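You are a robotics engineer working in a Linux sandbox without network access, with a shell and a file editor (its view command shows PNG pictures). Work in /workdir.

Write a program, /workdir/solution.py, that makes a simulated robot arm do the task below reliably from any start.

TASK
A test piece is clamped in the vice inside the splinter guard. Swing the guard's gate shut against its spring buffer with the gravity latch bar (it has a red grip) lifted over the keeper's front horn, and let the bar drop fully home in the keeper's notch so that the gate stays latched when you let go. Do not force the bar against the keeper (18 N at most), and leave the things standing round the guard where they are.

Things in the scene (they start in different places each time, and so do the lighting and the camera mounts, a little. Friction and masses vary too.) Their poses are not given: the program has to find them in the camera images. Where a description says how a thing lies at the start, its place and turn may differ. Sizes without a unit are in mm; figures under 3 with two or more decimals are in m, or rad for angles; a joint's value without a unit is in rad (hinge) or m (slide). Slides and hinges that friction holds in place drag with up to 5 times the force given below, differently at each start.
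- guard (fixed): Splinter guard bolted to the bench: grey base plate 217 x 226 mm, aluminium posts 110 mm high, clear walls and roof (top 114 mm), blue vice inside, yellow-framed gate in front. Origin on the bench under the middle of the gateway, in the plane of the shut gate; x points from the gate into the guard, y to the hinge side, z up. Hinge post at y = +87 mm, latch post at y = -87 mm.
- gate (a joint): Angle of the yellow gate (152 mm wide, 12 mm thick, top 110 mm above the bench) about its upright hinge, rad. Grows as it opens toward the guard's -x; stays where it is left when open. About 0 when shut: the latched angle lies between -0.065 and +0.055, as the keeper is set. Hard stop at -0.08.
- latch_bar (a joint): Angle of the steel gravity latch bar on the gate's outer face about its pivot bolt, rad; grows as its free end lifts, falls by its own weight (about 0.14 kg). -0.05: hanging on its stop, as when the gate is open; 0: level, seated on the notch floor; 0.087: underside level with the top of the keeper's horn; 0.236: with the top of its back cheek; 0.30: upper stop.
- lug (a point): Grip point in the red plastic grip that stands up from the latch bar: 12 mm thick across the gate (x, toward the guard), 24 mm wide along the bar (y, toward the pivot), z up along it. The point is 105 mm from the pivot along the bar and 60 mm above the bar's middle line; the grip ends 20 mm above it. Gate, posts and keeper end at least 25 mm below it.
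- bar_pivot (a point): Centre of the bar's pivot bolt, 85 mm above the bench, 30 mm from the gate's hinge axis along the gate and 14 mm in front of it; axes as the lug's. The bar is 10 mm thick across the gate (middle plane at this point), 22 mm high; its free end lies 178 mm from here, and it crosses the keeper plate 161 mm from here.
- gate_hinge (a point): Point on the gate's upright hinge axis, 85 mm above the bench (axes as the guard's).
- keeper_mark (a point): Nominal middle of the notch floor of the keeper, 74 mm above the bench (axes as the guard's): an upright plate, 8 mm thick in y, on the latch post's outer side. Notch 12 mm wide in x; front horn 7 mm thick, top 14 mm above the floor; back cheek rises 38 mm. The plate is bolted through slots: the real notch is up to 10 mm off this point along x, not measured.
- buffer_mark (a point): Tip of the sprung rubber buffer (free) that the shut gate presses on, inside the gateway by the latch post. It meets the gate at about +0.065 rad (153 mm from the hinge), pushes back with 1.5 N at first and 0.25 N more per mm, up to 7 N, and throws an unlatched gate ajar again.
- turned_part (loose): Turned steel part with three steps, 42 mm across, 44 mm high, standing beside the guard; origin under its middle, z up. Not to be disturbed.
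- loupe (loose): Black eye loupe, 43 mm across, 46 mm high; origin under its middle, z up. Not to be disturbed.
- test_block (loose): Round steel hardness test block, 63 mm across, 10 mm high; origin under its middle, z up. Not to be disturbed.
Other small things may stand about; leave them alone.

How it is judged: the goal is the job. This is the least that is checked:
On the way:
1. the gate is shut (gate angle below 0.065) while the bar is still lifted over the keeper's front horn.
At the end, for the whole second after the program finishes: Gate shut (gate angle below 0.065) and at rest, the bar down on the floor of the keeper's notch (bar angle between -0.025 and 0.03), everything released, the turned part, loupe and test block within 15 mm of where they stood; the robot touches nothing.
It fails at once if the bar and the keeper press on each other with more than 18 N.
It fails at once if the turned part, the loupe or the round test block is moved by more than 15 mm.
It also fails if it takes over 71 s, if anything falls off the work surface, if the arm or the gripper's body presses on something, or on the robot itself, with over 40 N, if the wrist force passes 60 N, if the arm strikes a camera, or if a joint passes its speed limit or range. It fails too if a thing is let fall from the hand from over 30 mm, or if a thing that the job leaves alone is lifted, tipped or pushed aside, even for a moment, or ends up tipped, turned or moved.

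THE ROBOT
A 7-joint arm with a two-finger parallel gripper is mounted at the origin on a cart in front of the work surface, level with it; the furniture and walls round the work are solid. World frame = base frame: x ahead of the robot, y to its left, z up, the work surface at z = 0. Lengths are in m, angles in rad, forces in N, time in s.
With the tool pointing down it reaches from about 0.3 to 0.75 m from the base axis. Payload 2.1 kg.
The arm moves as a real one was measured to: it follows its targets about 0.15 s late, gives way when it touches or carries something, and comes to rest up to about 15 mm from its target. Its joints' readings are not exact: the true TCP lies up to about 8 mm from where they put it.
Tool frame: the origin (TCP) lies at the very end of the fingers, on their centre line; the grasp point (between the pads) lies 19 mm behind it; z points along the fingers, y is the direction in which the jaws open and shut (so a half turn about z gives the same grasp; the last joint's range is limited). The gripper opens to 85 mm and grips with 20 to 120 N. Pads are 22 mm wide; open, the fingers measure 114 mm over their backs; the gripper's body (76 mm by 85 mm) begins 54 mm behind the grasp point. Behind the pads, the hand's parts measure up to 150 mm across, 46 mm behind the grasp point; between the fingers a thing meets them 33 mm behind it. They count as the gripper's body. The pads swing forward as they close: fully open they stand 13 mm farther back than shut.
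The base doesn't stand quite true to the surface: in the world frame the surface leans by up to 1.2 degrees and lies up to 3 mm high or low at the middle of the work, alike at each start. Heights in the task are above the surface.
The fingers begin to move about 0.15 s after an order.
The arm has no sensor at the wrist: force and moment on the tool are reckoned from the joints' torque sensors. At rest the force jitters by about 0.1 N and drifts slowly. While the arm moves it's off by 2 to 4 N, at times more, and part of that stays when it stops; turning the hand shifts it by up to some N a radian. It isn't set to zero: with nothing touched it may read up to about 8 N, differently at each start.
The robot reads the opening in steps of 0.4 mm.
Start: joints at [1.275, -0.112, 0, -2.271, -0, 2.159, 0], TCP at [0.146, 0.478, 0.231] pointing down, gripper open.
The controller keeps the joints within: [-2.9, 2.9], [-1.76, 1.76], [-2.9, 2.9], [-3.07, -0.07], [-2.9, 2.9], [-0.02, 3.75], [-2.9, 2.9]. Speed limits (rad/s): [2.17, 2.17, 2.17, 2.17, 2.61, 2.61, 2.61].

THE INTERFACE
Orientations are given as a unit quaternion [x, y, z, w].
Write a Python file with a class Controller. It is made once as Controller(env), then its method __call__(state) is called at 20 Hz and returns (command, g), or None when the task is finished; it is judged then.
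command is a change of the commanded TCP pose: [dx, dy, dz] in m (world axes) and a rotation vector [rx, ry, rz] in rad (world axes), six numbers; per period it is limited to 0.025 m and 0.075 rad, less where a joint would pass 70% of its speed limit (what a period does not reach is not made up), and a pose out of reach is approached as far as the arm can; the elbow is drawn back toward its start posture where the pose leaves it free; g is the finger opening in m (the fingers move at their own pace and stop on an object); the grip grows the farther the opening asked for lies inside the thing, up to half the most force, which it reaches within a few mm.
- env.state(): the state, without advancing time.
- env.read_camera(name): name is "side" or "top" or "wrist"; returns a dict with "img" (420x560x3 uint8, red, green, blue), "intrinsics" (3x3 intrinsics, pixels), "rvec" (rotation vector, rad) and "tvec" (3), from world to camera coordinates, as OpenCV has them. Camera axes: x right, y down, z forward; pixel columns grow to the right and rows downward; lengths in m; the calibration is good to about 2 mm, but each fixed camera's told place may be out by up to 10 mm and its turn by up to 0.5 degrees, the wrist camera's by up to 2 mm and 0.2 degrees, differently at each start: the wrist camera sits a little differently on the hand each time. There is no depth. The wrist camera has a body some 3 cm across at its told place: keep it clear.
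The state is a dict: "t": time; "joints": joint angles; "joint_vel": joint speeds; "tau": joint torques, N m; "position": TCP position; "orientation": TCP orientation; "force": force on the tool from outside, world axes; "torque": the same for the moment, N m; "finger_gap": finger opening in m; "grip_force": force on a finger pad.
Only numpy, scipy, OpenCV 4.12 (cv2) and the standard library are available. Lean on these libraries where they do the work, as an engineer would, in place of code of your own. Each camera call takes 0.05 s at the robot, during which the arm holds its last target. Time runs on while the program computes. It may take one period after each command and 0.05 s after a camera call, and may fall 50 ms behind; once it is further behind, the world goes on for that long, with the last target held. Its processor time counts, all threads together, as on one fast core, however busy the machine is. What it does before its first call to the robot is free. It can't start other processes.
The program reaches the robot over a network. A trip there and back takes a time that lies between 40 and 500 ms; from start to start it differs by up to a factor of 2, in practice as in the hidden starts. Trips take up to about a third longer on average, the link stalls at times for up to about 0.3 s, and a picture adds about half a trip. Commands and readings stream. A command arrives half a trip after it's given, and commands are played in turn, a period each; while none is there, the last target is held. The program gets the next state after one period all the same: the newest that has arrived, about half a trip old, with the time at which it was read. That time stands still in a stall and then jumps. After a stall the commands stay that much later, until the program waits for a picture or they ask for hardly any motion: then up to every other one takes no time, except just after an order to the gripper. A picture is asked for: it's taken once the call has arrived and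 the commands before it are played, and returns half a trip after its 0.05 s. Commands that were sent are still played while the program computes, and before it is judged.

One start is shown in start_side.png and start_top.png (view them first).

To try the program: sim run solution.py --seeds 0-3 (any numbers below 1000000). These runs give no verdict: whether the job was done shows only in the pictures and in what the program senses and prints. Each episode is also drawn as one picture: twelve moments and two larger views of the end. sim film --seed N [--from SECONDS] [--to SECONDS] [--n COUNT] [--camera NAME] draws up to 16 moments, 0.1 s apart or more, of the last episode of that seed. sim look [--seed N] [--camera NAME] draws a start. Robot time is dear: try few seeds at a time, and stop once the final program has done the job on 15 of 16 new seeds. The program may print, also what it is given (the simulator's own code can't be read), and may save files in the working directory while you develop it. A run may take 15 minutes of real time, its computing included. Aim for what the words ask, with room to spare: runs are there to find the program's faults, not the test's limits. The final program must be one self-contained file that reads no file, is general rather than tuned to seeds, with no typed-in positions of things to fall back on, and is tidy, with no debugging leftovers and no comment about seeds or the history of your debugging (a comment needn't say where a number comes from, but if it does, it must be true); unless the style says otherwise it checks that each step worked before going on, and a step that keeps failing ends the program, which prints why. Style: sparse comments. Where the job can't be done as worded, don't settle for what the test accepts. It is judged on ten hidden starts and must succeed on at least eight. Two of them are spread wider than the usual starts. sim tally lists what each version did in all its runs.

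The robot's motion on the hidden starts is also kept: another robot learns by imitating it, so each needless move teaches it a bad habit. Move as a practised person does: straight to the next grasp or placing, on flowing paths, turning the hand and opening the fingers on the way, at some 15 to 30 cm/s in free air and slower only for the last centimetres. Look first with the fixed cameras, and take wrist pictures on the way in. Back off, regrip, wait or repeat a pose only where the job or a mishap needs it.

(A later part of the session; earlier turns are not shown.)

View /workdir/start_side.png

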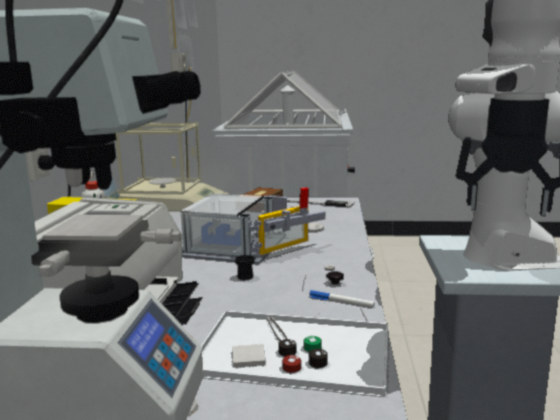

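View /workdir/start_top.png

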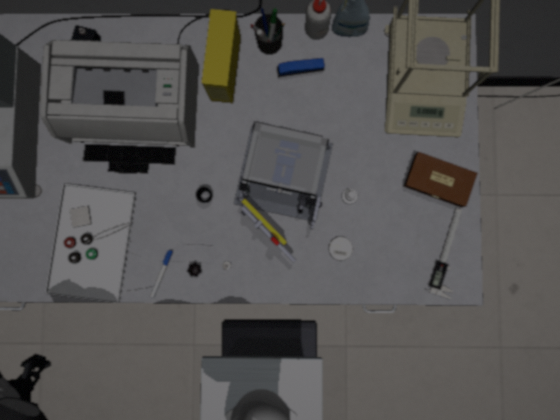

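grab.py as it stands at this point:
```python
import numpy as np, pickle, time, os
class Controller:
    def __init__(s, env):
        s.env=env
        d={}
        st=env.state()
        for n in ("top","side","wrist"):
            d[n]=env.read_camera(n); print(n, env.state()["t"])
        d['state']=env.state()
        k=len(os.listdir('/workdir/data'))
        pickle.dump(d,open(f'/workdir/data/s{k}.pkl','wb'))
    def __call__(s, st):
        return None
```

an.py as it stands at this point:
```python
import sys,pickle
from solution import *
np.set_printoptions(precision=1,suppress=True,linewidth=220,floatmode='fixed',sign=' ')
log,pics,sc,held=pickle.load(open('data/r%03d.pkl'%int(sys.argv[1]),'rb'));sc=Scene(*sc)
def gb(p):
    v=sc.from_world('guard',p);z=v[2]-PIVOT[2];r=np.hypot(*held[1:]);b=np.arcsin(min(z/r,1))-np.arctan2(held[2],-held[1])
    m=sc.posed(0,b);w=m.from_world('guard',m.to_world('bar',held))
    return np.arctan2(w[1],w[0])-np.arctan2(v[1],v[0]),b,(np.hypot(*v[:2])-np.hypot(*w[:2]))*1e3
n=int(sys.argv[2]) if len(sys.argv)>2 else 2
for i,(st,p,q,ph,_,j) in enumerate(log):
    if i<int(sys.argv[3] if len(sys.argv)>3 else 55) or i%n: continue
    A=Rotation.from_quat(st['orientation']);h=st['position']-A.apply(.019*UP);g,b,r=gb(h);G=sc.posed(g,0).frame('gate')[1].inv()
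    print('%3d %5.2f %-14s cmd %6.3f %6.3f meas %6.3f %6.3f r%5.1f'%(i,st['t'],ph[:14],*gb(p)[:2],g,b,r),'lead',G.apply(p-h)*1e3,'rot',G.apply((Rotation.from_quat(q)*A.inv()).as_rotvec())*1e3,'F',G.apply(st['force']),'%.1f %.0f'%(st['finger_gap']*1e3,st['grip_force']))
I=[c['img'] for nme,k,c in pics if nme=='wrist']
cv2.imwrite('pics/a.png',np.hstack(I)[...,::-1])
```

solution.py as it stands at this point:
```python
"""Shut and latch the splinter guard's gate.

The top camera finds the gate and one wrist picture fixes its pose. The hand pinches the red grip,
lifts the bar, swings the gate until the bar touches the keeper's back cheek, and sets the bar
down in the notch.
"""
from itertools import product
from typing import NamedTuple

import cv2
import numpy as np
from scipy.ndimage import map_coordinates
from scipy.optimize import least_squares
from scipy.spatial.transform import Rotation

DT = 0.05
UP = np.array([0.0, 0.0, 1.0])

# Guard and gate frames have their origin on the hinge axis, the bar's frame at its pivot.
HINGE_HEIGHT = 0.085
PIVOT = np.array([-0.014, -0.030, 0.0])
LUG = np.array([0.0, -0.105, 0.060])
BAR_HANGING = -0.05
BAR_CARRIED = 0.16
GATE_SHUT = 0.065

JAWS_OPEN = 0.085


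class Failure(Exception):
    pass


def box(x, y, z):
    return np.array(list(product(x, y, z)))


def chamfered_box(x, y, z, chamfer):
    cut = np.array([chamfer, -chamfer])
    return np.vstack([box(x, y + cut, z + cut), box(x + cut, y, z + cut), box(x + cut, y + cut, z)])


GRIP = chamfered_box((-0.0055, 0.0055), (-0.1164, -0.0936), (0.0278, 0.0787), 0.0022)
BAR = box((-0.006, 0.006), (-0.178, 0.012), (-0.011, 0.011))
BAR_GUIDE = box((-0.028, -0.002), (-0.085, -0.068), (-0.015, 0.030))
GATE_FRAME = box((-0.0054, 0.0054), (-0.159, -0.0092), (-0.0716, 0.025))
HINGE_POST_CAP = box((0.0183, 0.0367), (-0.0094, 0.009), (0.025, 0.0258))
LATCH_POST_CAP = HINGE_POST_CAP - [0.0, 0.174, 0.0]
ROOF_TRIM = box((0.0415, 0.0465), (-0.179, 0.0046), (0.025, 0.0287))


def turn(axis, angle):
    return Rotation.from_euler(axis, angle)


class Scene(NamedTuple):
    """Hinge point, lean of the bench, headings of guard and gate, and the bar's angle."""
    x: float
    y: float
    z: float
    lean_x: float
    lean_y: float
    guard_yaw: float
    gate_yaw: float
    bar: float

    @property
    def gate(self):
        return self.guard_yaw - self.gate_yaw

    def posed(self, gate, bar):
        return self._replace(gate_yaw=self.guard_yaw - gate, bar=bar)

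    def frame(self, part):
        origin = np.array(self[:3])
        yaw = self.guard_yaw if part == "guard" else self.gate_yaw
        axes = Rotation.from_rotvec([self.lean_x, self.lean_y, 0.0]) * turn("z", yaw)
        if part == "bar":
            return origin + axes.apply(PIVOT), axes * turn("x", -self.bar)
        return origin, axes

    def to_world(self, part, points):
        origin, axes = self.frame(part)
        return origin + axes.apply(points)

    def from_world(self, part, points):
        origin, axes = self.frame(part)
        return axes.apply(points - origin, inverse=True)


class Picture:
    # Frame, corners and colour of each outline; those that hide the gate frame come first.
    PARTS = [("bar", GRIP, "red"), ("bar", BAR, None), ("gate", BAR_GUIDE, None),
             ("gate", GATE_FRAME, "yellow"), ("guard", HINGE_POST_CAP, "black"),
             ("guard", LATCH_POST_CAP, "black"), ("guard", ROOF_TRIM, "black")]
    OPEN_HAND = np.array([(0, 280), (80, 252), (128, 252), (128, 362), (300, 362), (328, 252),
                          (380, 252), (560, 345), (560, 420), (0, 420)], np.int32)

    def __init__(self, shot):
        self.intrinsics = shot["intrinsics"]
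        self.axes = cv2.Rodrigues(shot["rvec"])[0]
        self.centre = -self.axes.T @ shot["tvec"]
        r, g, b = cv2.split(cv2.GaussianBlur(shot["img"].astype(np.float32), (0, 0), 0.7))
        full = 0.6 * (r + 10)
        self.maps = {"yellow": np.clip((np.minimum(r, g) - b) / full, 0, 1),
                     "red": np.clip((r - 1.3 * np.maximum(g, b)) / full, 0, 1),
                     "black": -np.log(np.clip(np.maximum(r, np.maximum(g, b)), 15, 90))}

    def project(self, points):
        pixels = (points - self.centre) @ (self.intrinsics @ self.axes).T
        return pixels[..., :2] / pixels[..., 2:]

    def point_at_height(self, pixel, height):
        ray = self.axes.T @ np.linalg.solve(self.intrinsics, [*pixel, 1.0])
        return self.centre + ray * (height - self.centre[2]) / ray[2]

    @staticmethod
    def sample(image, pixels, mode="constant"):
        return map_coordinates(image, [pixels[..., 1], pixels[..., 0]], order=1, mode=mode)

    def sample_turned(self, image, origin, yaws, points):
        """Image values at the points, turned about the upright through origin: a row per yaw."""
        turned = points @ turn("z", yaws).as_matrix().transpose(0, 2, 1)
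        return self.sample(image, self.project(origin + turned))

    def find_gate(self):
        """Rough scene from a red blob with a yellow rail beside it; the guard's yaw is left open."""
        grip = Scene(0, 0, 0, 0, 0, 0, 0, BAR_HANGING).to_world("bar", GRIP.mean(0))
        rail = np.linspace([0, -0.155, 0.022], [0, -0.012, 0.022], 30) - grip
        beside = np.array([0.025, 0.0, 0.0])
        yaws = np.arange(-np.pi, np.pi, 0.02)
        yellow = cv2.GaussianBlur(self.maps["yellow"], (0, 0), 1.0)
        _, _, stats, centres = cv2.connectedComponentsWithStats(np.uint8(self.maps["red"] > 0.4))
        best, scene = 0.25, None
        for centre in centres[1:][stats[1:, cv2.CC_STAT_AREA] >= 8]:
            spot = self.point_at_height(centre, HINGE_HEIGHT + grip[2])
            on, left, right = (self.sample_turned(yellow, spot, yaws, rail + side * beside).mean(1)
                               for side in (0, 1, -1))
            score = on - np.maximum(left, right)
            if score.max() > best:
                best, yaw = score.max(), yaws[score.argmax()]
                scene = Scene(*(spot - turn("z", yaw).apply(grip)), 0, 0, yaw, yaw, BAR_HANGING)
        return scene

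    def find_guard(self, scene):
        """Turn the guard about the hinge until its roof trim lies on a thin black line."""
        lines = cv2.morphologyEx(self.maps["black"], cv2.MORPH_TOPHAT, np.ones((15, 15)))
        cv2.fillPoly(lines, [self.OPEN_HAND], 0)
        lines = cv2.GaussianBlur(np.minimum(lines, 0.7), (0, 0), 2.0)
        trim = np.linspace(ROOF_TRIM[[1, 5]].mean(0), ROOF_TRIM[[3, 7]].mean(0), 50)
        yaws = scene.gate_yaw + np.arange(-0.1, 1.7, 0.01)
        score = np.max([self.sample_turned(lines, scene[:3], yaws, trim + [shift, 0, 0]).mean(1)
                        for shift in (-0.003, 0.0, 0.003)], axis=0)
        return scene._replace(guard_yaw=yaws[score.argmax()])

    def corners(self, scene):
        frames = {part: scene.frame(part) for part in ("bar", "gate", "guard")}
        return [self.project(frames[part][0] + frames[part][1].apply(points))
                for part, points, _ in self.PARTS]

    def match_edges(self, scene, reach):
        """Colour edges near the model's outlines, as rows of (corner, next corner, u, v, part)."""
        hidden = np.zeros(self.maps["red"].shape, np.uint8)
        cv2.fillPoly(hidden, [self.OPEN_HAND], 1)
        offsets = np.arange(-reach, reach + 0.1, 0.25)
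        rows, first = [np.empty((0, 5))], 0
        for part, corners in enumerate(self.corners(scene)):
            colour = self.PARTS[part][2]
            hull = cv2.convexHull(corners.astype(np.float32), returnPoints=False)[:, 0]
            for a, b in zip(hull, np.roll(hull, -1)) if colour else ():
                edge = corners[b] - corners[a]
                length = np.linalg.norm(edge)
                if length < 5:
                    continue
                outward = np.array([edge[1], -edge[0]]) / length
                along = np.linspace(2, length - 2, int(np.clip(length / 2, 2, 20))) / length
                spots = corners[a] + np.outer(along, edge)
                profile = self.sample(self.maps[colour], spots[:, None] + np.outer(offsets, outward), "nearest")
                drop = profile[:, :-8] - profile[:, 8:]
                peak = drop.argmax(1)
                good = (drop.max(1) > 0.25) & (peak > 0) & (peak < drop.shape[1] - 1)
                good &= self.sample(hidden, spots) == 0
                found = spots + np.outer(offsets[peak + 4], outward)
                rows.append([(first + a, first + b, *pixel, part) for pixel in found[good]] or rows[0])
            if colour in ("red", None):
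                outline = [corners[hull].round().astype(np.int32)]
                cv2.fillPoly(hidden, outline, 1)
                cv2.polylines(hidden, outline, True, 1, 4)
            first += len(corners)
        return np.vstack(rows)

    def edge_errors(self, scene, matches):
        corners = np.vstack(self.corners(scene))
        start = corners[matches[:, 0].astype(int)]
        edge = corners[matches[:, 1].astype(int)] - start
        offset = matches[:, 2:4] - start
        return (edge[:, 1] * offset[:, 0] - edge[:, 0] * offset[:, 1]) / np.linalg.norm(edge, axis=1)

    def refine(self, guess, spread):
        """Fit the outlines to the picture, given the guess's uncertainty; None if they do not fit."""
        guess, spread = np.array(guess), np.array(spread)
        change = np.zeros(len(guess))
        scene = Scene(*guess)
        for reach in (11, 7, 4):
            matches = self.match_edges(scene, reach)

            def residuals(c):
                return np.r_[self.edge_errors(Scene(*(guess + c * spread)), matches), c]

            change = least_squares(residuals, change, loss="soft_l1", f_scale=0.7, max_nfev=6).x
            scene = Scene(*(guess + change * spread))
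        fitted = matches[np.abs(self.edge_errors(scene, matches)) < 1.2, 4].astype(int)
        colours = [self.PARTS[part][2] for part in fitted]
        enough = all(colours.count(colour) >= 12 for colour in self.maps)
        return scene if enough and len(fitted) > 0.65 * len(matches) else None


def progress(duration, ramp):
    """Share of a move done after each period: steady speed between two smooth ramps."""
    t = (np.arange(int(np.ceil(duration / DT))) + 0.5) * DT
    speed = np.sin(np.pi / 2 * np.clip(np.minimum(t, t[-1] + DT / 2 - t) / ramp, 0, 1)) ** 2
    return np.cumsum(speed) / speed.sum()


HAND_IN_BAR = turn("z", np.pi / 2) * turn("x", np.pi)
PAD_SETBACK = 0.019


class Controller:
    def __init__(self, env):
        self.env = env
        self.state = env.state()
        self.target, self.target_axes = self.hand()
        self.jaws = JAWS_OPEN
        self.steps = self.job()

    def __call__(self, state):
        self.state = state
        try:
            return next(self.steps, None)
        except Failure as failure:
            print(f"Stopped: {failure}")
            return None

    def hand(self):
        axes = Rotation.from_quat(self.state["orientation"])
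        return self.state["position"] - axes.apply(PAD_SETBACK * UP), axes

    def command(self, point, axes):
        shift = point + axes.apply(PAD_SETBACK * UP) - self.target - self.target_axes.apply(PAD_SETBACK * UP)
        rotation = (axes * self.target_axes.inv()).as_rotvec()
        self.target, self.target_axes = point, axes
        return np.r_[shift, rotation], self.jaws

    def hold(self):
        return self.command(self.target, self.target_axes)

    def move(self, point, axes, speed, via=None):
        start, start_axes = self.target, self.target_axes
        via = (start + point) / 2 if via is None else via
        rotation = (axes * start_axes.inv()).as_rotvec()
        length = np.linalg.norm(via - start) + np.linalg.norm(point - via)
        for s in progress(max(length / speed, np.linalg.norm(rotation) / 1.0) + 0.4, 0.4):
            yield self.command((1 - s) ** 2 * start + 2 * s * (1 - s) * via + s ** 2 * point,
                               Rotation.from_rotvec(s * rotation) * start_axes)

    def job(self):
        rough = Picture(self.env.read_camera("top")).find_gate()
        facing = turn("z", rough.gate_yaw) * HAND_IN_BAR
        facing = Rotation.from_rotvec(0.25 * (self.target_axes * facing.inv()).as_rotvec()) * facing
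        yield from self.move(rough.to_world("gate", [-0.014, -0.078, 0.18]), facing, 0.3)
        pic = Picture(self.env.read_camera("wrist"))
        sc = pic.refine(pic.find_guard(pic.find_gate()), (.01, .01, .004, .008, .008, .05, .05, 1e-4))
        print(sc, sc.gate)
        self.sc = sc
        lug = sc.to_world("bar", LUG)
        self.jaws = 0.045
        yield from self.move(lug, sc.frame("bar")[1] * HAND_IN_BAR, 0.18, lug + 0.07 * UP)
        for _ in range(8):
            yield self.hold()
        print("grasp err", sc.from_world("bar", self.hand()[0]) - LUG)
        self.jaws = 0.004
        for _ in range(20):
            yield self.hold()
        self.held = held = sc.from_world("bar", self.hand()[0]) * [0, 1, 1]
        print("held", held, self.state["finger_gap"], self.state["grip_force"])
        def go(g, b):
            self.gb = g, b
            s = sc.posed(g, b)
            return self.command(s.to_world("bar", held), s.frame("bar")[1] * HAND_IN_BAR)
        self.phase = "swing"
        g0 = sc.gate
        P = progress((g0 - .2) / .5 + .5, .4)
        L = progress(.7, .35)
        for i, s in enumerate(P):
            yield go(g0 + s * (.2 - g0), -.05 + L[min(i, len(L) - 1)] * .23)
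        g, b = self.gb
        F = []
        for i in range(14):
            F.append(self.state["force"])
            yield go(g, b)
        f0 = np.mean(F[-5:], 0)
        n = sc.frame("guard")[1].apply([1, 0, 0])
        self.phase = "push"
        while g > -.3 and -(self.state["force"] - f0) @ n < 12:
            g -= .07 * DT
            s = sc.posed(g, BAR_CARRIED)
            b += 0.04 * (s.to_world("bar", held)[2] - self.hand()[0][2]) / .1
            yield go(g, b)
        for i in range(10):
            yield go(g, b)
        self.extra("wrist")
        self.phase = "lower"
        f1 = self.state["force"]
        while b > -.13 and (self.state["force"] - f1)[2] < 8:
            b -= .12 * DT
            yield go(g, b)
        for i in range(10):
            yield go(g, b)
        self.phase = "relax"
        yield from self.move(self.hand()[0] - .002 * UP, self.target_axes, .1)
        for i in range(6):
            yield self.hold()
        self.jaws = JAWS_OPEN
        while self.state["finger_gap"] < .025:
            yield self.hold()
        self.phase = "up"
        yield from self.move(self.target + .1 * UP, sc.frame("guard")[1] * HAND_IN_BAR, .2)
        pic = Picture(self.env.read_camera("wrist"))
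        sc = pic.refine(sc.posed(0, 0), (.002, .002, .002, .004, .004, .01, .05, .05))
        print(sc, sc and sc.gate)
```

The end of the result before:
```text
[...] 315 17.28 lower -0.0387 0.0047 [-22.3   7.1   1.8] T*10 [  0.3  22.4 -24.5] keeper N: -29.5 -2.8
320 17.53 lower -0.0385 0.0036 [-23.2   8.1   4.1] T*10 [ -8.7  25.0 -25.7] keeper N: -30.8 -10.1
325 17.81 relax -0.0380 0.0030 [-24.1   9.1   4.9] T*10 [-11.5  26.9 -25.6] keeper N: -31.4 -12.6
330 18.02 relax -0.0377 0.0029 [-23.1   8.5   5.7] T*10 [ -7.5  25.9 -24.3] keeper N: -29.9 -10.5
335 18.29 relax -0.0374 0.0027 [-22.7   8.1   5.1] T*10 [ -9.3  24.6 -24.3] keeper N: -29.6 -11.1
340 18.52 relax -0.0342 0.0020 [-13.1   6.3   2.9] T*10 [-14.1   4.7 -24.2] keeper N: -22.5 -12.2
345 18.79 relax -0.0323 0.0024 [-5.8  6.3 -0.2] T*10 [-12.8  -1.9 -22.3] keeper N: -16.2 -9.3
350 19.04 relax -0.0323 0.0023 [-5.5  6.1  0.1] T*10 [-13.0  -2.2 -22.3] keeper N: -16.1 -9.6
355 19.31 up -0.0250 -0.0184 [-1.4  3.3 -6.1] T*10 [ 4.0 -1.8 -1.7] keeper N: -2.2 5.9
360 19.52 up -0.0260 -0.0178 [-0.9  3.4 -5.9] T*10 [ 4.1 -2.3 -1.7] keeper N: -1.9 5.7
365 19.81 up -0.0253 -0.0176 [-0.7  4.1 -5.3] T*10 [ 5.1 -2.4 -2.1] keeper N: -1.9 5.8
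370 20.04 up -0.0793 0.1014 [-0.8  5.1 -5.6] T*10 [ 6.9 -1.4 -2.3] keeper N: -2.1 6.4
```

```bash
cd /workdir; python - <<'E'
s=open('vision.txt').read()
s=s.replace('''BAR_CARRIED = 0.16
GATE_SHUT = 0.065

JAWS_OPEN = 0.085
''','''BAR_OVER_HORN = 0.115
BAR_CARRIED = 0.155
BAR_IN_NOTCH = 0.07
BAR_HOME = (-0.025, 0.03)
GATE_CLEAR_OF_KEEPER = 0.2
GATE_SHUT = 0.065
HINGE_TO_KEEPER = 0.191
PIVOT_TO_KEEPER = 0.161

# The jaws close across the gate, with the wrist camera toward the bar's free end.
HAND_ON_GRIP = Rotation.from_euler("xz", [np.pi, np.pi / 2])
PADS_TO_TCP = np.array([0.0, 0.0, 0.019])
JAWS_OPEN, JAWS_READY, JAWS_PINCH = 0.085, 0.042, 0.004
LOOKOUT = np.array([-0.014, -0.078, 0.18])

# Speeds at contact (rad/s): low, as the arm presses on until the link has carried the news.
GATE_CREEP = 0.06
BAR_CREEP = 0.05
TRIES = 3
''')
s=s.replace('''class Failure(Exception):
    pass
''','''class StepFailed(Exception):
    pass
''')
open('vision.txt','w').write(s)
E
cat > motion.txt <<'E'

class Feeler:
    """Tells a hard stop from springs and sensor drift: the load rises while the angle stays."""

    def __init__(self):
        self.trace = []
        self.free_load = None

    def rise(self, angle, load):
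        self.trace.append((angle, load))
        earlier = [past_load for past, past_load in self.trace if past > angle + 0.005]
        if len(earlier) < 3:
            earlier = [past_load for _, past_load in self.trace[:3]]
        self.free_load = np.mean(earlier[-4:])
        return np.mean([past_load for _, past_load in self.trace[-2:]]) - self.free_load


def progress(duration, ramp):
    """Share of a move done after each period: a steady speed between two smooth ramps."""
    t = (np.arange(int(np.ceil(duration / DT))) + 0.5) * DT
    speed = np.sin(np.pi / 2 * np.clip(np.minimum(t, t[::-1]) / ramp, 0, 1)) ** 2
    return np.cumsum(speed) / speed.sum()


def periods(seconds):
    return range(round(seconds / DT))


class Controller:
    def __init__(self, env):
        self.env = env
        self.state = env.state()
        self.target, self.target_axes = self.hand()
        self.jaws = JAWS_OPEN
        self.scene = None
        self.held = LUG
        self.aim_gate = self.aim_bar = 0.0
        self.steps = self.job()

    def __call__(self, state):
        self.state = state
        try:
            return next(self.steps, None)
        except StepFailed as failure:
            print(f"Stopped: {failure}.")
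            return None

    # Sensing

    def hand(self):
        """Measured point between the pads, and the hand's orientation."""
        axes = Rotation.from_quat(self.state["orientation"])
        return self.state["position"] - axes.apply(PADS_TO_TCP), axes

    def angles(self):
        """Gate and bar angles that follow from the place of the hand holding the grip."""
        x, y, z = self.scene.from_world("guard", self.hand()[0])
        _, along, above = self.held
        bar = np.arcsin(np.clip(z / np.hypot(along, above), -1, 1)) - np.arctan2(above, -along)
        shut = PIVOT + turn("x", -bar).apply(self.held)
        return np.arctan2(-x, -y) - np.arctan2(-shut[0], -shut[1]), bar

    def loads(self, gate):
        """The hand's moments shutting the gate and lowering the bar, as forces at the keeper."""
        scene = self.scene.posed(gate, 0.0)

        def moment(part):
            origin, axes = scene.frame(part)
            lever = self.state["position"] - origin
            return -axes.apply(self.state["torque"] + np.cross(lever, self.state["force"]), inverse=True)

        return moment("gate")[2] / HINGE_TO_KEEPER, moment("bar")[0] / PIVOT_TO_KEEPER

    def locate_from_top(self):
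        for _ in range(TRIES):
            scene = Picture(self.env.read_camera("top")).find_gate()
            if scene:
                return scene
        raise StepFailed("the top camera does not show the gate")

    def survey(self):
        """Fit the scene to a wrist picture; if that fails, look again from higher up."""
        for attempt in range(TRIES):
            if attempt:
                yield from self.move(self.target + 0.03 * UP, self.target_axes, 0.2)
            picture = Picture(self.env.read_camera("wrist"))
            scene = self.fit_again(picture) if self.scene else self.fit_first(picture)
            if scene:
                self.scene = scene
                return
        raise StepFailed("the wrist pictures do not show gate and guard clearly")

    @staticmethod
    def fit_first(picture):
        rough = picture.find_gate()
        spread = (0.01, 0.01, 0.004, 0.008, 0.008, 0.05, 0.05, 1e-4)
        return rough and picture.refine(picture.find_guard(rough), spread)

    def fit_again(self, picture):
        rough = picture.find_gate()
        spread = (0.002, 0.002, 0.002, 0.004, 0.004, 0.01, 0.05, 0.05)
        return rough and picture.refine(self.scene._replace(gate_yaw=rough.gate_yaw, bar=0.0), spread)

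    # Motion

    def command(self, point, axes):
        shift = point - self.target + axes.apply(PADS_TO_TCP) - self.target_axes.apply(PADS_TO_TCP)
        rotation = (axes * self.target_axes.inv()).as_rotvec()
        self.target, self.target_axes = point, axes
        return np.r_[shift, rotation], self.jaws

    def hold(self):
        return self.command(self.target, self.target_axes)

    def move(self, point, axes, speed, via=None):
        """Travel at the given speed (m/s), turning at up to 1 rad/s, on a curve bent toward via."""
        start, start_axes = self.target, self.target_axes
        via = (start + point) / 2 if via is None else via
        rotation = (axes * start_axes.inv()).as_rotvec()
        length = np.linalg.norm(via - start) + np.linalg.norm(point - via)
        for s in progress(max(length / speed, np.linalg.norm(rotation)) + 0.4, 0.4):
            yield self.command((1 - s) ** 2 * start + 2 * s * (1 - s) * via + s ** 2 * point,
                               Rotation.from_rotvec(s * rotation) * start_axes)

    def guide(self, gate, bar):
        """Command the pose that holds the grip at these gate and bar angles."""
        self.aim_gate, self.aim_bar = gate, bar
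        origin, axes = self.scene.posed(gate, bar).frame("bar")
        return self.command(origin + axes.apply(self.held), axes * HAND_ON_GRIP)

    def glide(self, gate, bar, duration):
        start = np.array([self.aim_gate, self.aim_bar])
        for s in progress(duration, duration / 2):
            yield self.guide(*(start + s * ([gate, bar] - start)))

    # Steps of the job

    def job(self):
        yield from self.approach(self.locate_from_top())
        yield from self.survey()
        for _ in range(TRIES):
            try:
                yield from self.grasp()
                yield from self.latch()
            except StepFailed as failure:
                print(f"Mishap: {failure}.")
            yield from self.let_go()
            yield from self.survey()
            print(f"Gate at {self.scene.gate:.3f} rad, bar at {self.scene.bar:.3f} rad.")
            if self.scene.gate < GATE_SHUT and BAR_HOME[0] < self.scene.bar < BAR_HOME[1]:
                return
        raise StepFailed(f"the gate is not latched after {TRIES} tries")

    def approach(self, rough):
        """Go to where the wrist camera sees gate and posts, with most of the hand's turn done."""
        axes = turn("z", rough.gate_yaw) * HAND_ON_GRIP
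        to_come = 0.25 * (self.target_axes * axes.inv()).as_rotvec()
        yield from self.move(rough.to_world("gate", LOOKOUT), Rotation.from_rotvec(to_come) * axes, 0.3)

    def grasp(self):
        origin, axes = self.scene.frame("bar")
        lug = origin + axes.apply(LUG + 0.002 * UP)
        self.jaws = JAWS_READY
        yield from self.move(lug, axes * HAND_ON_GRIP, 0.2, via=lug + 0.06 * UP)
        yield self.hold()
        self.jaws = JAWS_PINCH
        for _ in periods(2.5):
            yield self.hold()
            if self.state["grip_force"] > 30 and self.state["finger_gap"] < 0.016:
                break
        else:
            raise StepFailed("the fingers did not close on the grip")
        self.held = self.scene.from_world("bar", self.hand()[0]) * [0, 1, 1]
        if self.state["finger_gap"] < 0.008 or np.linalg.norm(self.held - LUG) > 0.013:
            raise StepFailed("the grip is not well between the pads")
        self.aim_gate, self.aim_bar = self.scene.gate, self.scene.bar

    def latch(self):
        try:
            yield from self.lower_bar(*(yield from self.swing_shut()))
        except StepFailed:
            yield from self.back_out()
            raise

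    def swing_shut(self):
        """Lift the bar and swing until it meets the back cheek; gives the angle and the free load."""
        start_gate, start_bar = self.aim_gate, self.aim_bar
        lift = progress(0.7, 0.3)
        feeler, speed, trim, lifted = Feeler(), 0.0, 0.0, False
        for step in periods(9.0):
            gate, bar = self.angles()
            rise = feeler.rise(gate, self.loads(gate)[0])
            lifted = lifted or bar > BAR_OVER_HORN
            if lifted and gate < GATE_SHUT + 0.03 and rise > 3.5:
                return gate, feeler.free_load
            if rise > 9.0:
                raise StepFailed("the gate met something on its way")
            if not lifted and step * DT > 3.0:
                raise StepFailed("the bar does not lift")
            if self.aim_gate < -0.22:
                break
            if lifted:
                trim += 0.04 * (BAR_CARRIED - bar)
                wanted = min(1.0, GATE_CREEP + 3.5 * max(self.aim_gate - 0.055, 0))
            else:
                wanted = max(0, min((start_gate - GATE_CLEAR_OF_KEEPER) / 1.1,
                                    6.0 * (self.aim_gate - GATE_CLEAR_OF_KEEPER)))
            speed = min(wanted, speed + 2.0 * DT)
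            # The arm sags a little under the bar, so it aims higher.
            raised = start_bar + lift[min(step, len(lift) - 1)] * (BAR_CARRIED + 0.02 - start_bar)
            yield self.guide(self.aim_gate - speed * DT, raised + np.clip(trim, -0.05, 0.05))
        raise StepFailed("the bar did not meet the keeper's back cheek")

    def lower_bar(self, cheek_gate, free_load):
        """Slide the bar down the back cheek until it rests on the floor of the notch."""
        push = self.aim_gate + 0.4 * GATE_CREEP
        feeler, speed = Feeler(), 0.0
        for _ in periods(6.0):
            gate, bar = self.angles()
            gate_load, bar_load = self.loads(gate)
            rise = feeler.rise(bar, bar_load)
            if bar < BAR_HOME[1] and rise > 3.5 or bar < 0.05 and rise > 6.0:
                return
            if bar < BAR_OVER_HORN and rise > 6.0:
                raise StepFailed("the bar came down on the horn")
            if bar < BAR_HANGING + 0.01 or self.aim_bar < -0.1:
                break
            if bar < BAR_IN_NOTCH:
                push += 0.15 * (cheek_gate - 0.025 - push)
            elif gate > cheek_gate + 0.004:
                push -= GATE_CREEP * DT
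            else:
                push += 0.005 * (gate_load - free_load - 3.0) * DT
            speed = min(speed + 0.8 * DT, 0.13, BAR_CREEP + 3.0 * max(self.aim_bar - 0.005, 0))
            yield self.guide(self.aim_gate + 0.5 * (push - self.aim_gate), self.aim_bar - speed * DT)
        raise StepFailed("the bar did not meet the floor of the notch")

    def back_out(self):
        """Ease off and, if the bar lifts over the horn, let it down again clear of the keeper."""
        gate, _ = self.angles()
        yield from self.glide(gate, self.angles()[1], 0.3)
        yield from self.glide(gate, BAR_CARRIED + 0.02, 0.8)
        for _ in periods(1.0):
            yield self.hold()
            if self.angles()[1] > BAR_OVER_HORN:
                yield from self.glide(max(gate, GATE_CLEAR_OF_KEEPER + 0.1), self.aim_bar, 1.0)
                break
        yield from self.glide(self.aim_gate, BAR_HANGING, 0.8)

    def let_go(self):
        """Take the strain off the grip while the fingers open, then rise."""
        start, start_axes = self.target, self.target_axes
        point, axes = self.hand()
        rotation = (axes * start_axes.inv()).as_rotvec()
        self.jaws = JAWS_OPEN
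        for s in progress(0.25, 0.05):
            yield self.command(start + s * (point - start), Rotation.from_rotvec(s * rotation) * start_axes)
        for _ in periods(2.0):
            if self.state["finger_gap"] > 0.014:
                break
            yield self.hold()
        else:
            raise StepFailed("the fingers do not open")
        yield from self.move(self.target + 0.1 * UP, self.target_axes, 0.2)
E
cat > logw.txt <<'E'


import pickle, os
class _Env:
    def __init__(s, env, o): s.e=env; s.o=o
    def state(s): return s.e.state()
    def read_camera(s,n):
        c=s.e.read_camera(n); s.o.pics.append((n,len(s.o.log),c)); return c
_C=Controller
class Controller(_C):
    def __init__(s,env):
        s.log=[];s.pics=[];s.sc=None
        s.fn='/workdir/data/r%03d.pkl'%len([f for f in os.listdir('/workdir/data') if f[0]=='r'])
        super().__init__(_Env(env,s))
    def __call__(s,st):
        r=super().__call__(st)
        s.sc=s.sc or s.scene
        g=s.steps;names=['']
        while g is not None and hasattr(g,'gi_code'):
            if g.gi_code.co_name not in('move','glide'): names.append(g.gi_code.co_name)
            g=g.gi_yieldfrom
        s.log.append((st,s.target,s.target_axes.as_quat(),names[-1],(s.aim_gate,s.aim_bar),s.jaws))
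        if r is None:
            print(s.fn,'t',st['t']); pickle.dump((s.log,s.pics,s.sc and tuple(s.sc),s.held),open(s.fn,'wb'))
        return r
E
cat > an.py <<'E'
import sys,pickle
from solution import *
np.set_printoptions(precision=1,suppress=True,linewidth=220,floatmode='fixed',sign=' ')
def load(k):
    log,pics,sc,held=pickle.load(open('data/r%03d.pkl'%k,'rb'));c=Controller.__new__(Controller);c.scene=Scene(*sc);c.held=held;R=[]
    for st,p,q,ph,aim,j in log:
        c.state=st;g,b=c.angles();R.append((st['t'],*aim,g,b,*c.loads(g),st['finger_gap']*1e3,st['grip_force']))
    return log,pics,c,np.array(R),np.array([l[3] for l in log])
if __name__=='__main__':
    log,pics,c,R,ph=load(int(sys.argv[1]));i0=np.argmax(ph=='swing_shut')-24
    for i in range(i0,len(R),int(sys.argv[2])):
        print(i,'%-10s'%ph[i],'t %.2f aim %6.3f %6.3f meas %7.4f %7.4f load %5.1f %5.1f  gap %.1f %.0f'%tuple(R[i]),log[i][0]['force'])
E
cat vision.txt motion.txt > solution.py; cat solution.py logw.txt > dev.py; sim run dev.py --seeds 0; python an.py 1 2
```

```text
seed 0: ran (16.53 s, 0.07 s of it while the program computed)
  peaks (forces smoothed over 0.04 s; joint_speed as a share of its limit): {'wrist_N': 13.72, 'joint_speed': 0.3}
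  printed:
    Gate at -0.030 rad, bar at 0.001 rad.
    /workdir/data/r001.pkl t 14.4167
seed 0 drawn, picture: /workdir/pics/film_12_0.png
1 run
68 grasp      t 4.37 aim  0.000  0.000 meas  0.3591  1.0543 load   0.6  -1.6  gap 47.3 0 [ 4.9  0.8 -6.5]
70 grasp      t 4.47 aim  0.000  0.000 meas  0.3302  1.0543 load   0.4  -2.6  gap 42.0 0 [ 7.0  0.4 -5.1]
72 grasp      t 4.57 aim  0.000  0.000 meas  0.3041  1.0543 load  -0.0  -3.2  gap 42.0 0 [ 6.9  0.1 -5.0]
74 grasp      t 4.67 aim  0.000  0.000 meas  0.5439  0.6931 load   0.2  -5.5  gap 42.0 0 [ 5.2  0.5 -6.4]
76 grasp      t 4.78 aim  0.000  0.000 meas  0.5991  0.4028 load  -0.8  -6.3  gap 42.0 0 [ 6.5 -0.8 -5.7]
78 grasp      t 4.85 aim  0.000  0.000 meas  0.6197  0.2655 load  -0.8  -6.9  gap 42.0 0 [ 6.6 -0.6 -5.9]
80 grasp      t 4.96 aim  0.000  0.000 meas  0.6467  0.1171 load   0.2  -7.9  gap 42.0 0 [ 5.6  0.5 -7.0]
82 grasp      t 5.07 aim  0.000  0.000 meas  0.6645  0.0163 load  -0.6  -7.9  gap 42.0 0 [ 6.6 -0.6 -5.9]
84 grasp      t 5.16 aim  0.000  0.000 meas  0.6699 -0.0320 load  -0.9  -6.9  gap 42.0 0 [ 5.5 -1.1 -5.7]
86 grasp      t 5.25 aim  0.000  0.000 meas  0.6696 -0.0469 load  -1.4  -6.1  gap 42.0 0 [ 5.9 -1.6 -4.7]
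88 grasp      t 5.33 aim  0.000  0.000 meas  0.6690 -0.0470 load  -0.9  -6.5  gap 42.0 0 [ 6.1 -1.0 -4.9]
90 grasp      t 5.46 aim  0.000  0.000 meas  0.6689 -0.0487 load  -1.2  -6.2  gap 24.9 0 [ 6.2 -1.3 -4.6]
92 swing_shut t 5.56 aim  0.658 -0.050 meas  0.6679 -0.0500 load  -0.5   4.5  gap 11.4 62 [ 3.2 -6.6  0.4]
94 swing_shut t 5.67 aim  0.633 -0.035 meas  0.6579 -0.0496 load  -1.2   4.7  gap 11.4 59 [ 1.8 -3.1  0.2]
96 swing_shut t 5.76 aim  0.592  0.007 meas  0.6578 -0.0500 load  -1.2   4.9  gap 11.4 59 [ 1.9 -2.7  0.6]
98 swing_shut t 5.87 aim  0.550  0.063 meas  0.6578 -0.0501 load  -1.2   5.6  gap 11.4 59 [ 1.9 -2.5  0.9]
100 swing_shut t 5.97 aim  0.508  0.118 meas  0.6578 -0.0501 load  -1.5   6.0  gap 11.4 59 [ 2.0 -2.9  0.8]
102 swing_shut t 6.06 aim  0.466  0.160 meas  0.6571 -0.0504 load  -0.5   4.7  gap 11.4 59 [ 2.2 -1.4  1.1]
104 swing_shut t 6.17 aim  0.424  0.175 meas  0.6536 -0.0486 load  -0.1  -1.3  gap 11.4 59 [ 3.9 -0.3 -3.7]
106 swing_shut t 6.27 aim  0.382  0.175 meas  0.6418 -0.0412 load  -0.2  -8.7  gap 11.4 59 [  6.0  -1.1 -10.3]
108 swing_shut t 6.35 aim  0.340  0.175 meas  0.6230 -0.0161 load   0.6  -9.8  gap 11.4 59 [  7.5  -0.4 -11.6]
110 swing_shut t 6.47 aim  0.297  0.175 meas  0.5839  0.0381 load   0.1  -7.2  gap 11.4 59 [  5.6  -1.2 -11.0]
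112 swing_shut t 6.56 aim  0.255  0.175 meas  0.5481  0.0832 load  -0.1  -5.9  gap 11.4 59 [  4.1  -1.7 -10.5]
114 swing_shut t 6.67 aim  0.217  0.176 meas  0.5013  0.1221 load   1.1  -5.2  gap 11.4 59 [ 3.5  0.7 -8.0]
116 swing_shut t 6.78 aim  0.164  0.178 meas  0.4515  0.1386 load   1.5  -6.7  gap 11.4 59 [ 1.9  1.8 -8.2]
118 swing_shut t 6.88 aim  0.124  0.179 meas  0.4076  0.1417 load   2.2 -10.4  gap 11.4 59 [ 2.4  3.4 -9.6]
120 swing_shut t 6.95 aim  0.096  0.180 meas  0.3775  0.1433 load   1.4  -9.4  gap 11.4 59 [ 2.5  2.5 -8.7]
122 swing_shut t 7.06 aim  0.078  0.181 meas  0.3339  0.1454 load   1.2 -10.4  gap 11.4 58 [ 2.3  2.4 -9.9]
124 swing_shut t 7.17 aim  0.065  0.181 meas  0.2922  0.1478 load   1.7 -10.4  gap 11.4 58 [ 2.9  3.4 -8.8]
126 swing_shut t 7.27 aim  0.056  0.182 meas  0.2503  0.1510 load   1.5 -12.8  gap 11.4 58 [  4.2   4.0 -10.7]
128 swing_shut t 7.37 aim  0.050  0.182 meas  0.2056  0.1535 load   0.4 -11.2  gap 11.4 58 [  3.2   2.3 -10.3]
130 swing_shut t 7.47 aim  0.044  0.182 meas  0.1681  0.1557 load  -0.8 -11.6  gap 11.4 58 [  4.0   1.4 -11.2]
132 swing_shut t 7.57 aim  0.038  0.182 meas  0.1409  0.1577 load   0.1 -11.6  gap 11.4 58 [  4.0   2.8 -10.2]
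134 swing_shut t 7.65 aim  0.032  0.181 meas  0.1245  0.1591 load   0.1 -11.9  gap 11.4 58 [  4.3   2.9 -10.6]
136 swing_shut t 7.72 aim  0.026  0.181 meas  0.1145  0.1599 load   0.3 -12.3  gap 11.4 58 [  4.4   3.4 -10.9]
138 swing_shut t 7.86 aim  0.020  0.181 meas  0.1000  0.1610 load   0.2 -12.0  gap 11.4 58 [  4.6   3.3 -10.4]
140 swing_shut t 7.96 aim  0.014  0.180 meas  0.0929  0.1613 load   0.4 -11.9  gap 11.4 59 [  4.1   3.1 -10.6]
142 swing_shut t 8.06 aim  0.008  0.180 meas  0.0866  0.1615 load   0.3 -11.9  gap 11.4 59 [  4.5   3.4 -10.4]
144 swing_shut t 8.18 aim  0.002  0.179 meas  0.0795  0.1613 load   0.4 -11.7  gap 11.4 59 [  4.2   3.5 -10.3]
146 swing_shut t 8.27 aim -0.004  0.179 meas  0.0740  0.1610 load   0.6 -10.9  gap 11.4 59 [ 3.5  3.2 -9.9]
148 swing_shut t 8.35 aim -0.010  0.178 meas  0.0721  0.1605 load   1.9 -10.5  gap 11.4 59 [ 2.6  3.2 -9.0]
150 swing_shut t 8.47 aim -0.016  0.178 meas  0.0696  0.1603 load   2.0 -10.4  gap 11.4 59 [ 2.6  3.2 -9.4]
152 swing_shut t 8.57 aim -0.022  0.177 meas  0.0650  0.1596 load   2.3 -10.4  gap 11.4 59 [ 2.5  3.5 -9.2]
154 swing_shut t 8.64 aim -0.028  0.177 meas  0.0614  0.1592 load   2.5 -10.3  gap 11.4 60 [ 2.0  3.2 -9.3]
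156 swing_shut t 8.77 aim -0.034  0.177 meas  0.0552  0.1585 load   2.6 -10.4  gap 11.4 60 [ 2.1  3.3 -9.6]
158 swing_shut t 8.83 aim -0.040  0.176 meas  0.0519  0.1581 load   3.0 -10.3  gap 11.4 60 [ 1.8  3.5 -9.5]
160 swing_shut t 8.97 aim -0.046  0.176 meas  0.0453  0.1576 load   3.2  -9.7  gap 11.4 60 [ 1.1  3.0 -9.2]
162 swing_shut t 9.04 aim -0.052  0.176 meas  0.0417  0.1571 load   3.3  -9.5  gap 11.4 60 [ 0.7  2.8 -9.4]
164 swing_shut t 9.16 aim -0.058  0.176 meas  0.0360  0.1566 load   3.6  -9.3  gap 11.4 60 [ 0.5  3.0 -9.3]
166 swing_shut t 9.27 aim -0.064  0.176 meas  0.0306  0.1562 load   3.9  -8.5  gap 11.4 61 [ 0.1  2.9 -8.4]
168 swing_shut t 9.36 aim -0.070  0.176 meas  0.0261  0.1560 load   3.9  -9.2  gap 11.4 61 [ 0.6  3.2 -8.8]
170 swing_shut t 9.45 aim -0.076  0.176 meas  0.0216  0.1558 load   4.3  -9.0  gap 11.4 61 [-0.2  2.9 -9.1]
172 swing_shut t 9.57 aim -0.082  0.176 meas  0.0160  0.1554 load   4.2  -8.9  gap 11.4 61 [-0.2  2.6 -9.2]
174 swing_shut t 9.64 aim -0.088  0.176 meas  0.0124  0.1553 load   4.1  -8.5  gap 11.4 61 [-0.3  2.2 -9.1]
176 swing_shut t 9.77 aim -0.094  0.176 meas  0.0063  0.1551 load   4.3  -8.1  gap 11.4 62 [-0.9  1.8 -9.1]
178 swing_shut t 9.87 aim -0.100  0.176 meas  0.0015  0.1549 load   4.3  -8.0  gap 11.4 62 [-0.6  1.8 -8.9]
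180 swing_shut t 9.95 aim -0.106  0.176 meas -0.0023  0.1547 load   4.2  -7.0  gap 11.4 62 [-0.8  1.4 -8.0]
182 swing_shut t 10.06 aim -0.112  0.176 meas -0.0074  0.1545 load   4.8  -7.1  gap 11.4 63 [-1.3  1.7 -8.2]
184 swing_shut t 10.17 aim -0.118  0.176 meas -0.0124  0.1544 load   5.1  -7.5  gap 11.4 63 [-1.1  2.2 -8.2]
186 swing_shut t 10.26 aim -0.124  0.176 meas -0.0173  0.1544 load   5.1  -7.1  gap 11.4 63 [-1.5  1.6 -8.3]
188 swing_shut t 10.34 aim -0.130  0.176 meas -0.0216  0.1542 load   4.7  -7.4  gap 11.4 63 [-1.0  1.7 -8.3]
190 swing_shut t 10.47 aim -0.136  0.176 meas -0.0277  0.1540 load   5.5  -8.5  gap 11.4 63 [-1.2  2.6 -8.7]
192 swing_shut t 10.55 aim -0.142  0.176 meas -0.0319  0.1540 load   6.2  -6.8  gap 11.4 64 [-2.2  2.3 -7.9]
194 swing_shut t 10.67 aim -0.148  0.176 meas -0.0337  0.1533 load   8.0  -6.7  gap 11.4 66 [-3.3  2.7 -7.4]
196 swing_shut t 10.72 aim -0.154  0.176 meas -0.0338  0.1533 load   8.5  -6.8  gap 11.4 67 [-3.5  2.8 -7.3]
198 lower_bar  t 10.87 aim -0.136  0.170 meas -0.0340  0.1530 load   9.9  -6.1  gap 11.4 69 [-4.2  3.2 -6.8]
200 lower_bar  t 10.96 aim -0.130  0.158 meas -0.0343  0.1529 load  10.8  -6.7  gap 11.4 70 [-4.6  3.8 -7.1]
202 lower_bar  t 11.07 aim -0.127  0.145 meas -0.0346  0.1527 load  11.9  -6.3  gap 11.4 72 [-5.4  3.9 -6.9]
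204 lower_bar  t 11.16 aim -0.125  0.132 meas -0.0348  0.1525 load  12.9  -6.5  gap 11.4 74 [-6.1  4.0 -7.2]
206 lower_bar  t 11.24 aim -0.123  0.119 meas -0.0351  0.1525 load  13.7  -5.7  gap 11.4 76 [-6.8  3.8 -7.2]
208 lower_bar  t 11.32 aim -0.120  0.106 meas -0.0352  0.1521 load  14.1  -6.6  gap 11.4 76 [-7.0  4.6 -7.1]
210 lower_bar  t 11.46 aim -0.117  0.093 meas -0.0354  0.1494 load  13.9  -9.6  gap 11.4 76 [-6.3  6.2 -7.3]
212 lower_bar  t 11.54 aim -0.114  0.080 meas -0.0352  0.1465 load  13.3 -11.7  gap 11.4 75 [-5.4  7.4 -7.3]
214 lower_bar  t 11.66 aim -0.111  0.067 meas -0.0354  0.1388 load  13.6 -12.2  gap 11.4 73 [-6.1  8.2 -7.1]
216 lower_bar  t 11.77 aim -0.108  0.054 meas -0.0356  0.1260 load  13.3 -10.8  gap 11.4 74 [-6.6  7.7 -6.4]
218 lower_bar  t 11.83 aim -0.106  0.041 meas -0.0357  0.1168 load  13.3 -10.5  gap 11.4 74 [-6.7  7.8 -6.0]
220 lower_bar  t 11.97 aim -0.103  0.028 meas -0.0359  0.0994 load  13.2 -10.2  gap 11.4 75 [-6.6  8.2 -5.4]
222 lower_bar  t 12.04 aim -0.101  0.017 meas -0.0361  0.0896 load  13.3 -11.1  gap 11.4 76 [-7.2  8.3 -5.7]
224 lower_bar  t 12.17 aim -0.098  0.009 meas -0.0362  0.0732 load  13.5 -10.4  gap 11.4 77 [-7.7  8.5 -4.9]
226 lower_bar  t 12.27 aim -0.090  0.003 meas -0.0363  0.0601 load  14.5 -10.5  gap 11.4 77 [-9.0  9.2 -4.5]
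228 lower_bar  t 12.35 aim -0.082 -0.002 meas -0.0364  0.0493 load  14.7  -7.5  gap 11.4 78 [-9.6  9.0 -2.5]
230 lower_bar  t 12.46 aim -0.076 -0.007 meas -0.0365  0.0350 load  14.3  -8.8  gap 11.4 78 [-9.6  9.1 -3.2]
232 lower_bar  t 12.57 aim -0.071 -0.012 meas -0.0365  0.0213 load  13.7  -8.3  gap 11.4 78 [-8.6  9.3 -2.4]
234 lower_bar  t 12.67 aim -0.068 -0.017 meas -0.0366  0.0108 load  13.3  -7.0  gap 11.4 78 [-8.8  8.4 -2.3]
236 lower_bar  t 12.74 aim -0.065 -0.022 meas -0.0364  0.0045 load  13.8  -6.0  gap 11.4 78 [-9.1  9.7  1.9]
238 lower_bar  t 12.86 aim -0.064 -0.027 meas -0.0361  0.0043 load  12.3  -5.1  gap 11.4 76 [-7.3  9.2 -0.8]
240 let_go     t 12.97 aim -0.063 -0.029 meas -0.0358  0.0040 load  11.3  -3.0  gap 11.4 74 [-6.5  8.8  0.3]
242 let_go     t 13.06 aim -0.063 -0.029 meas -0.0355  0.0037 load  10.5  -2.7  gap 11.4 71 [-5.5  9.2  0.3]
244 let_go     t 13.13 aim -0.063 -0.029 meas -0.0354  0.0036 load  10.3  -1.2  gap 11.4 70 [-5.3  9.3  1.2]
246 let_go     t 13.27 aim -0.063 -0.029 meas -0.0352  0.0034 load   9.5  -0.3  gap 11.4 68 [-4.7  9.5  1.1]
248 let_go     t 13.37 aim -0.063 -0.029 meas -0.0351  0.0031 load   9.6   1.1  gap 11.4 67 [-4.9  9.6  2.2]
250 let_go     t 13.47 aim -0.063 -0.029 meas -0.0348  0.0030 load   9.3   1.1  gap 11.4 66 [-4.6  9.4  1.0]
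252 let_go     t 13.57 aim -0.063 -0.029 meas -0.0315 -0.0039 load   0.9  -6.5  gap 22.1 0 [ 2.5  3.8 -4.7]
254 let_go     t 13.68 aim -0.063 -0.029 meas -0.0297 -0.0045 load   0.5  -5.9  gap 38.4 0 [ 2.6  3.3 -4.8]
256 let_go     t 13.77 aim -0.063 -0.029 meas -0.0272 -0.0045 load   0.4  -6.5  gap 52.0 0 [ 3.1  3.5 -5.4]
258 let_go     t 13.85 aim -0.063 -0.029 meas -0.0264 -0.0045 load   0.5  -6.3  gap 64.1 0 [ 3.0  3.6 -5.0]
260 let_go     t 13.94 aim -0.063 -0.029 meas -0.0264 -0.0046 load   0.7  -6.3  gap 76.9 0 [ 2.7  3.6 -5.0]
262 let_go     t 14.04 aim -0.063 -0.029 meas -0.0264 -0.0045 load   0.7  -6.3  gap 85.1 0 [ 2.8  3.8 -4.8]
264 let_go     t 14.17 aim -0.063 -0.029 meas -0.0344  0.0050 load   1.0  -6.2  gap 85.1 0 [ 2.1  3.7 -5.1]
266 let_go     t 14.27 aim -0.063 -0.029 meas -0.0648  0.0560 load   1.1  -6.5  gap 85.1 0 [ 1.5  3.5 -6.3]
268 let_go     t 14.35 aim -0.063 -0.029 meas -0.0910  0.1628 load   0.3  -6.6  gap 85.1 0 [ 2.6  3.3 -7.0]
```

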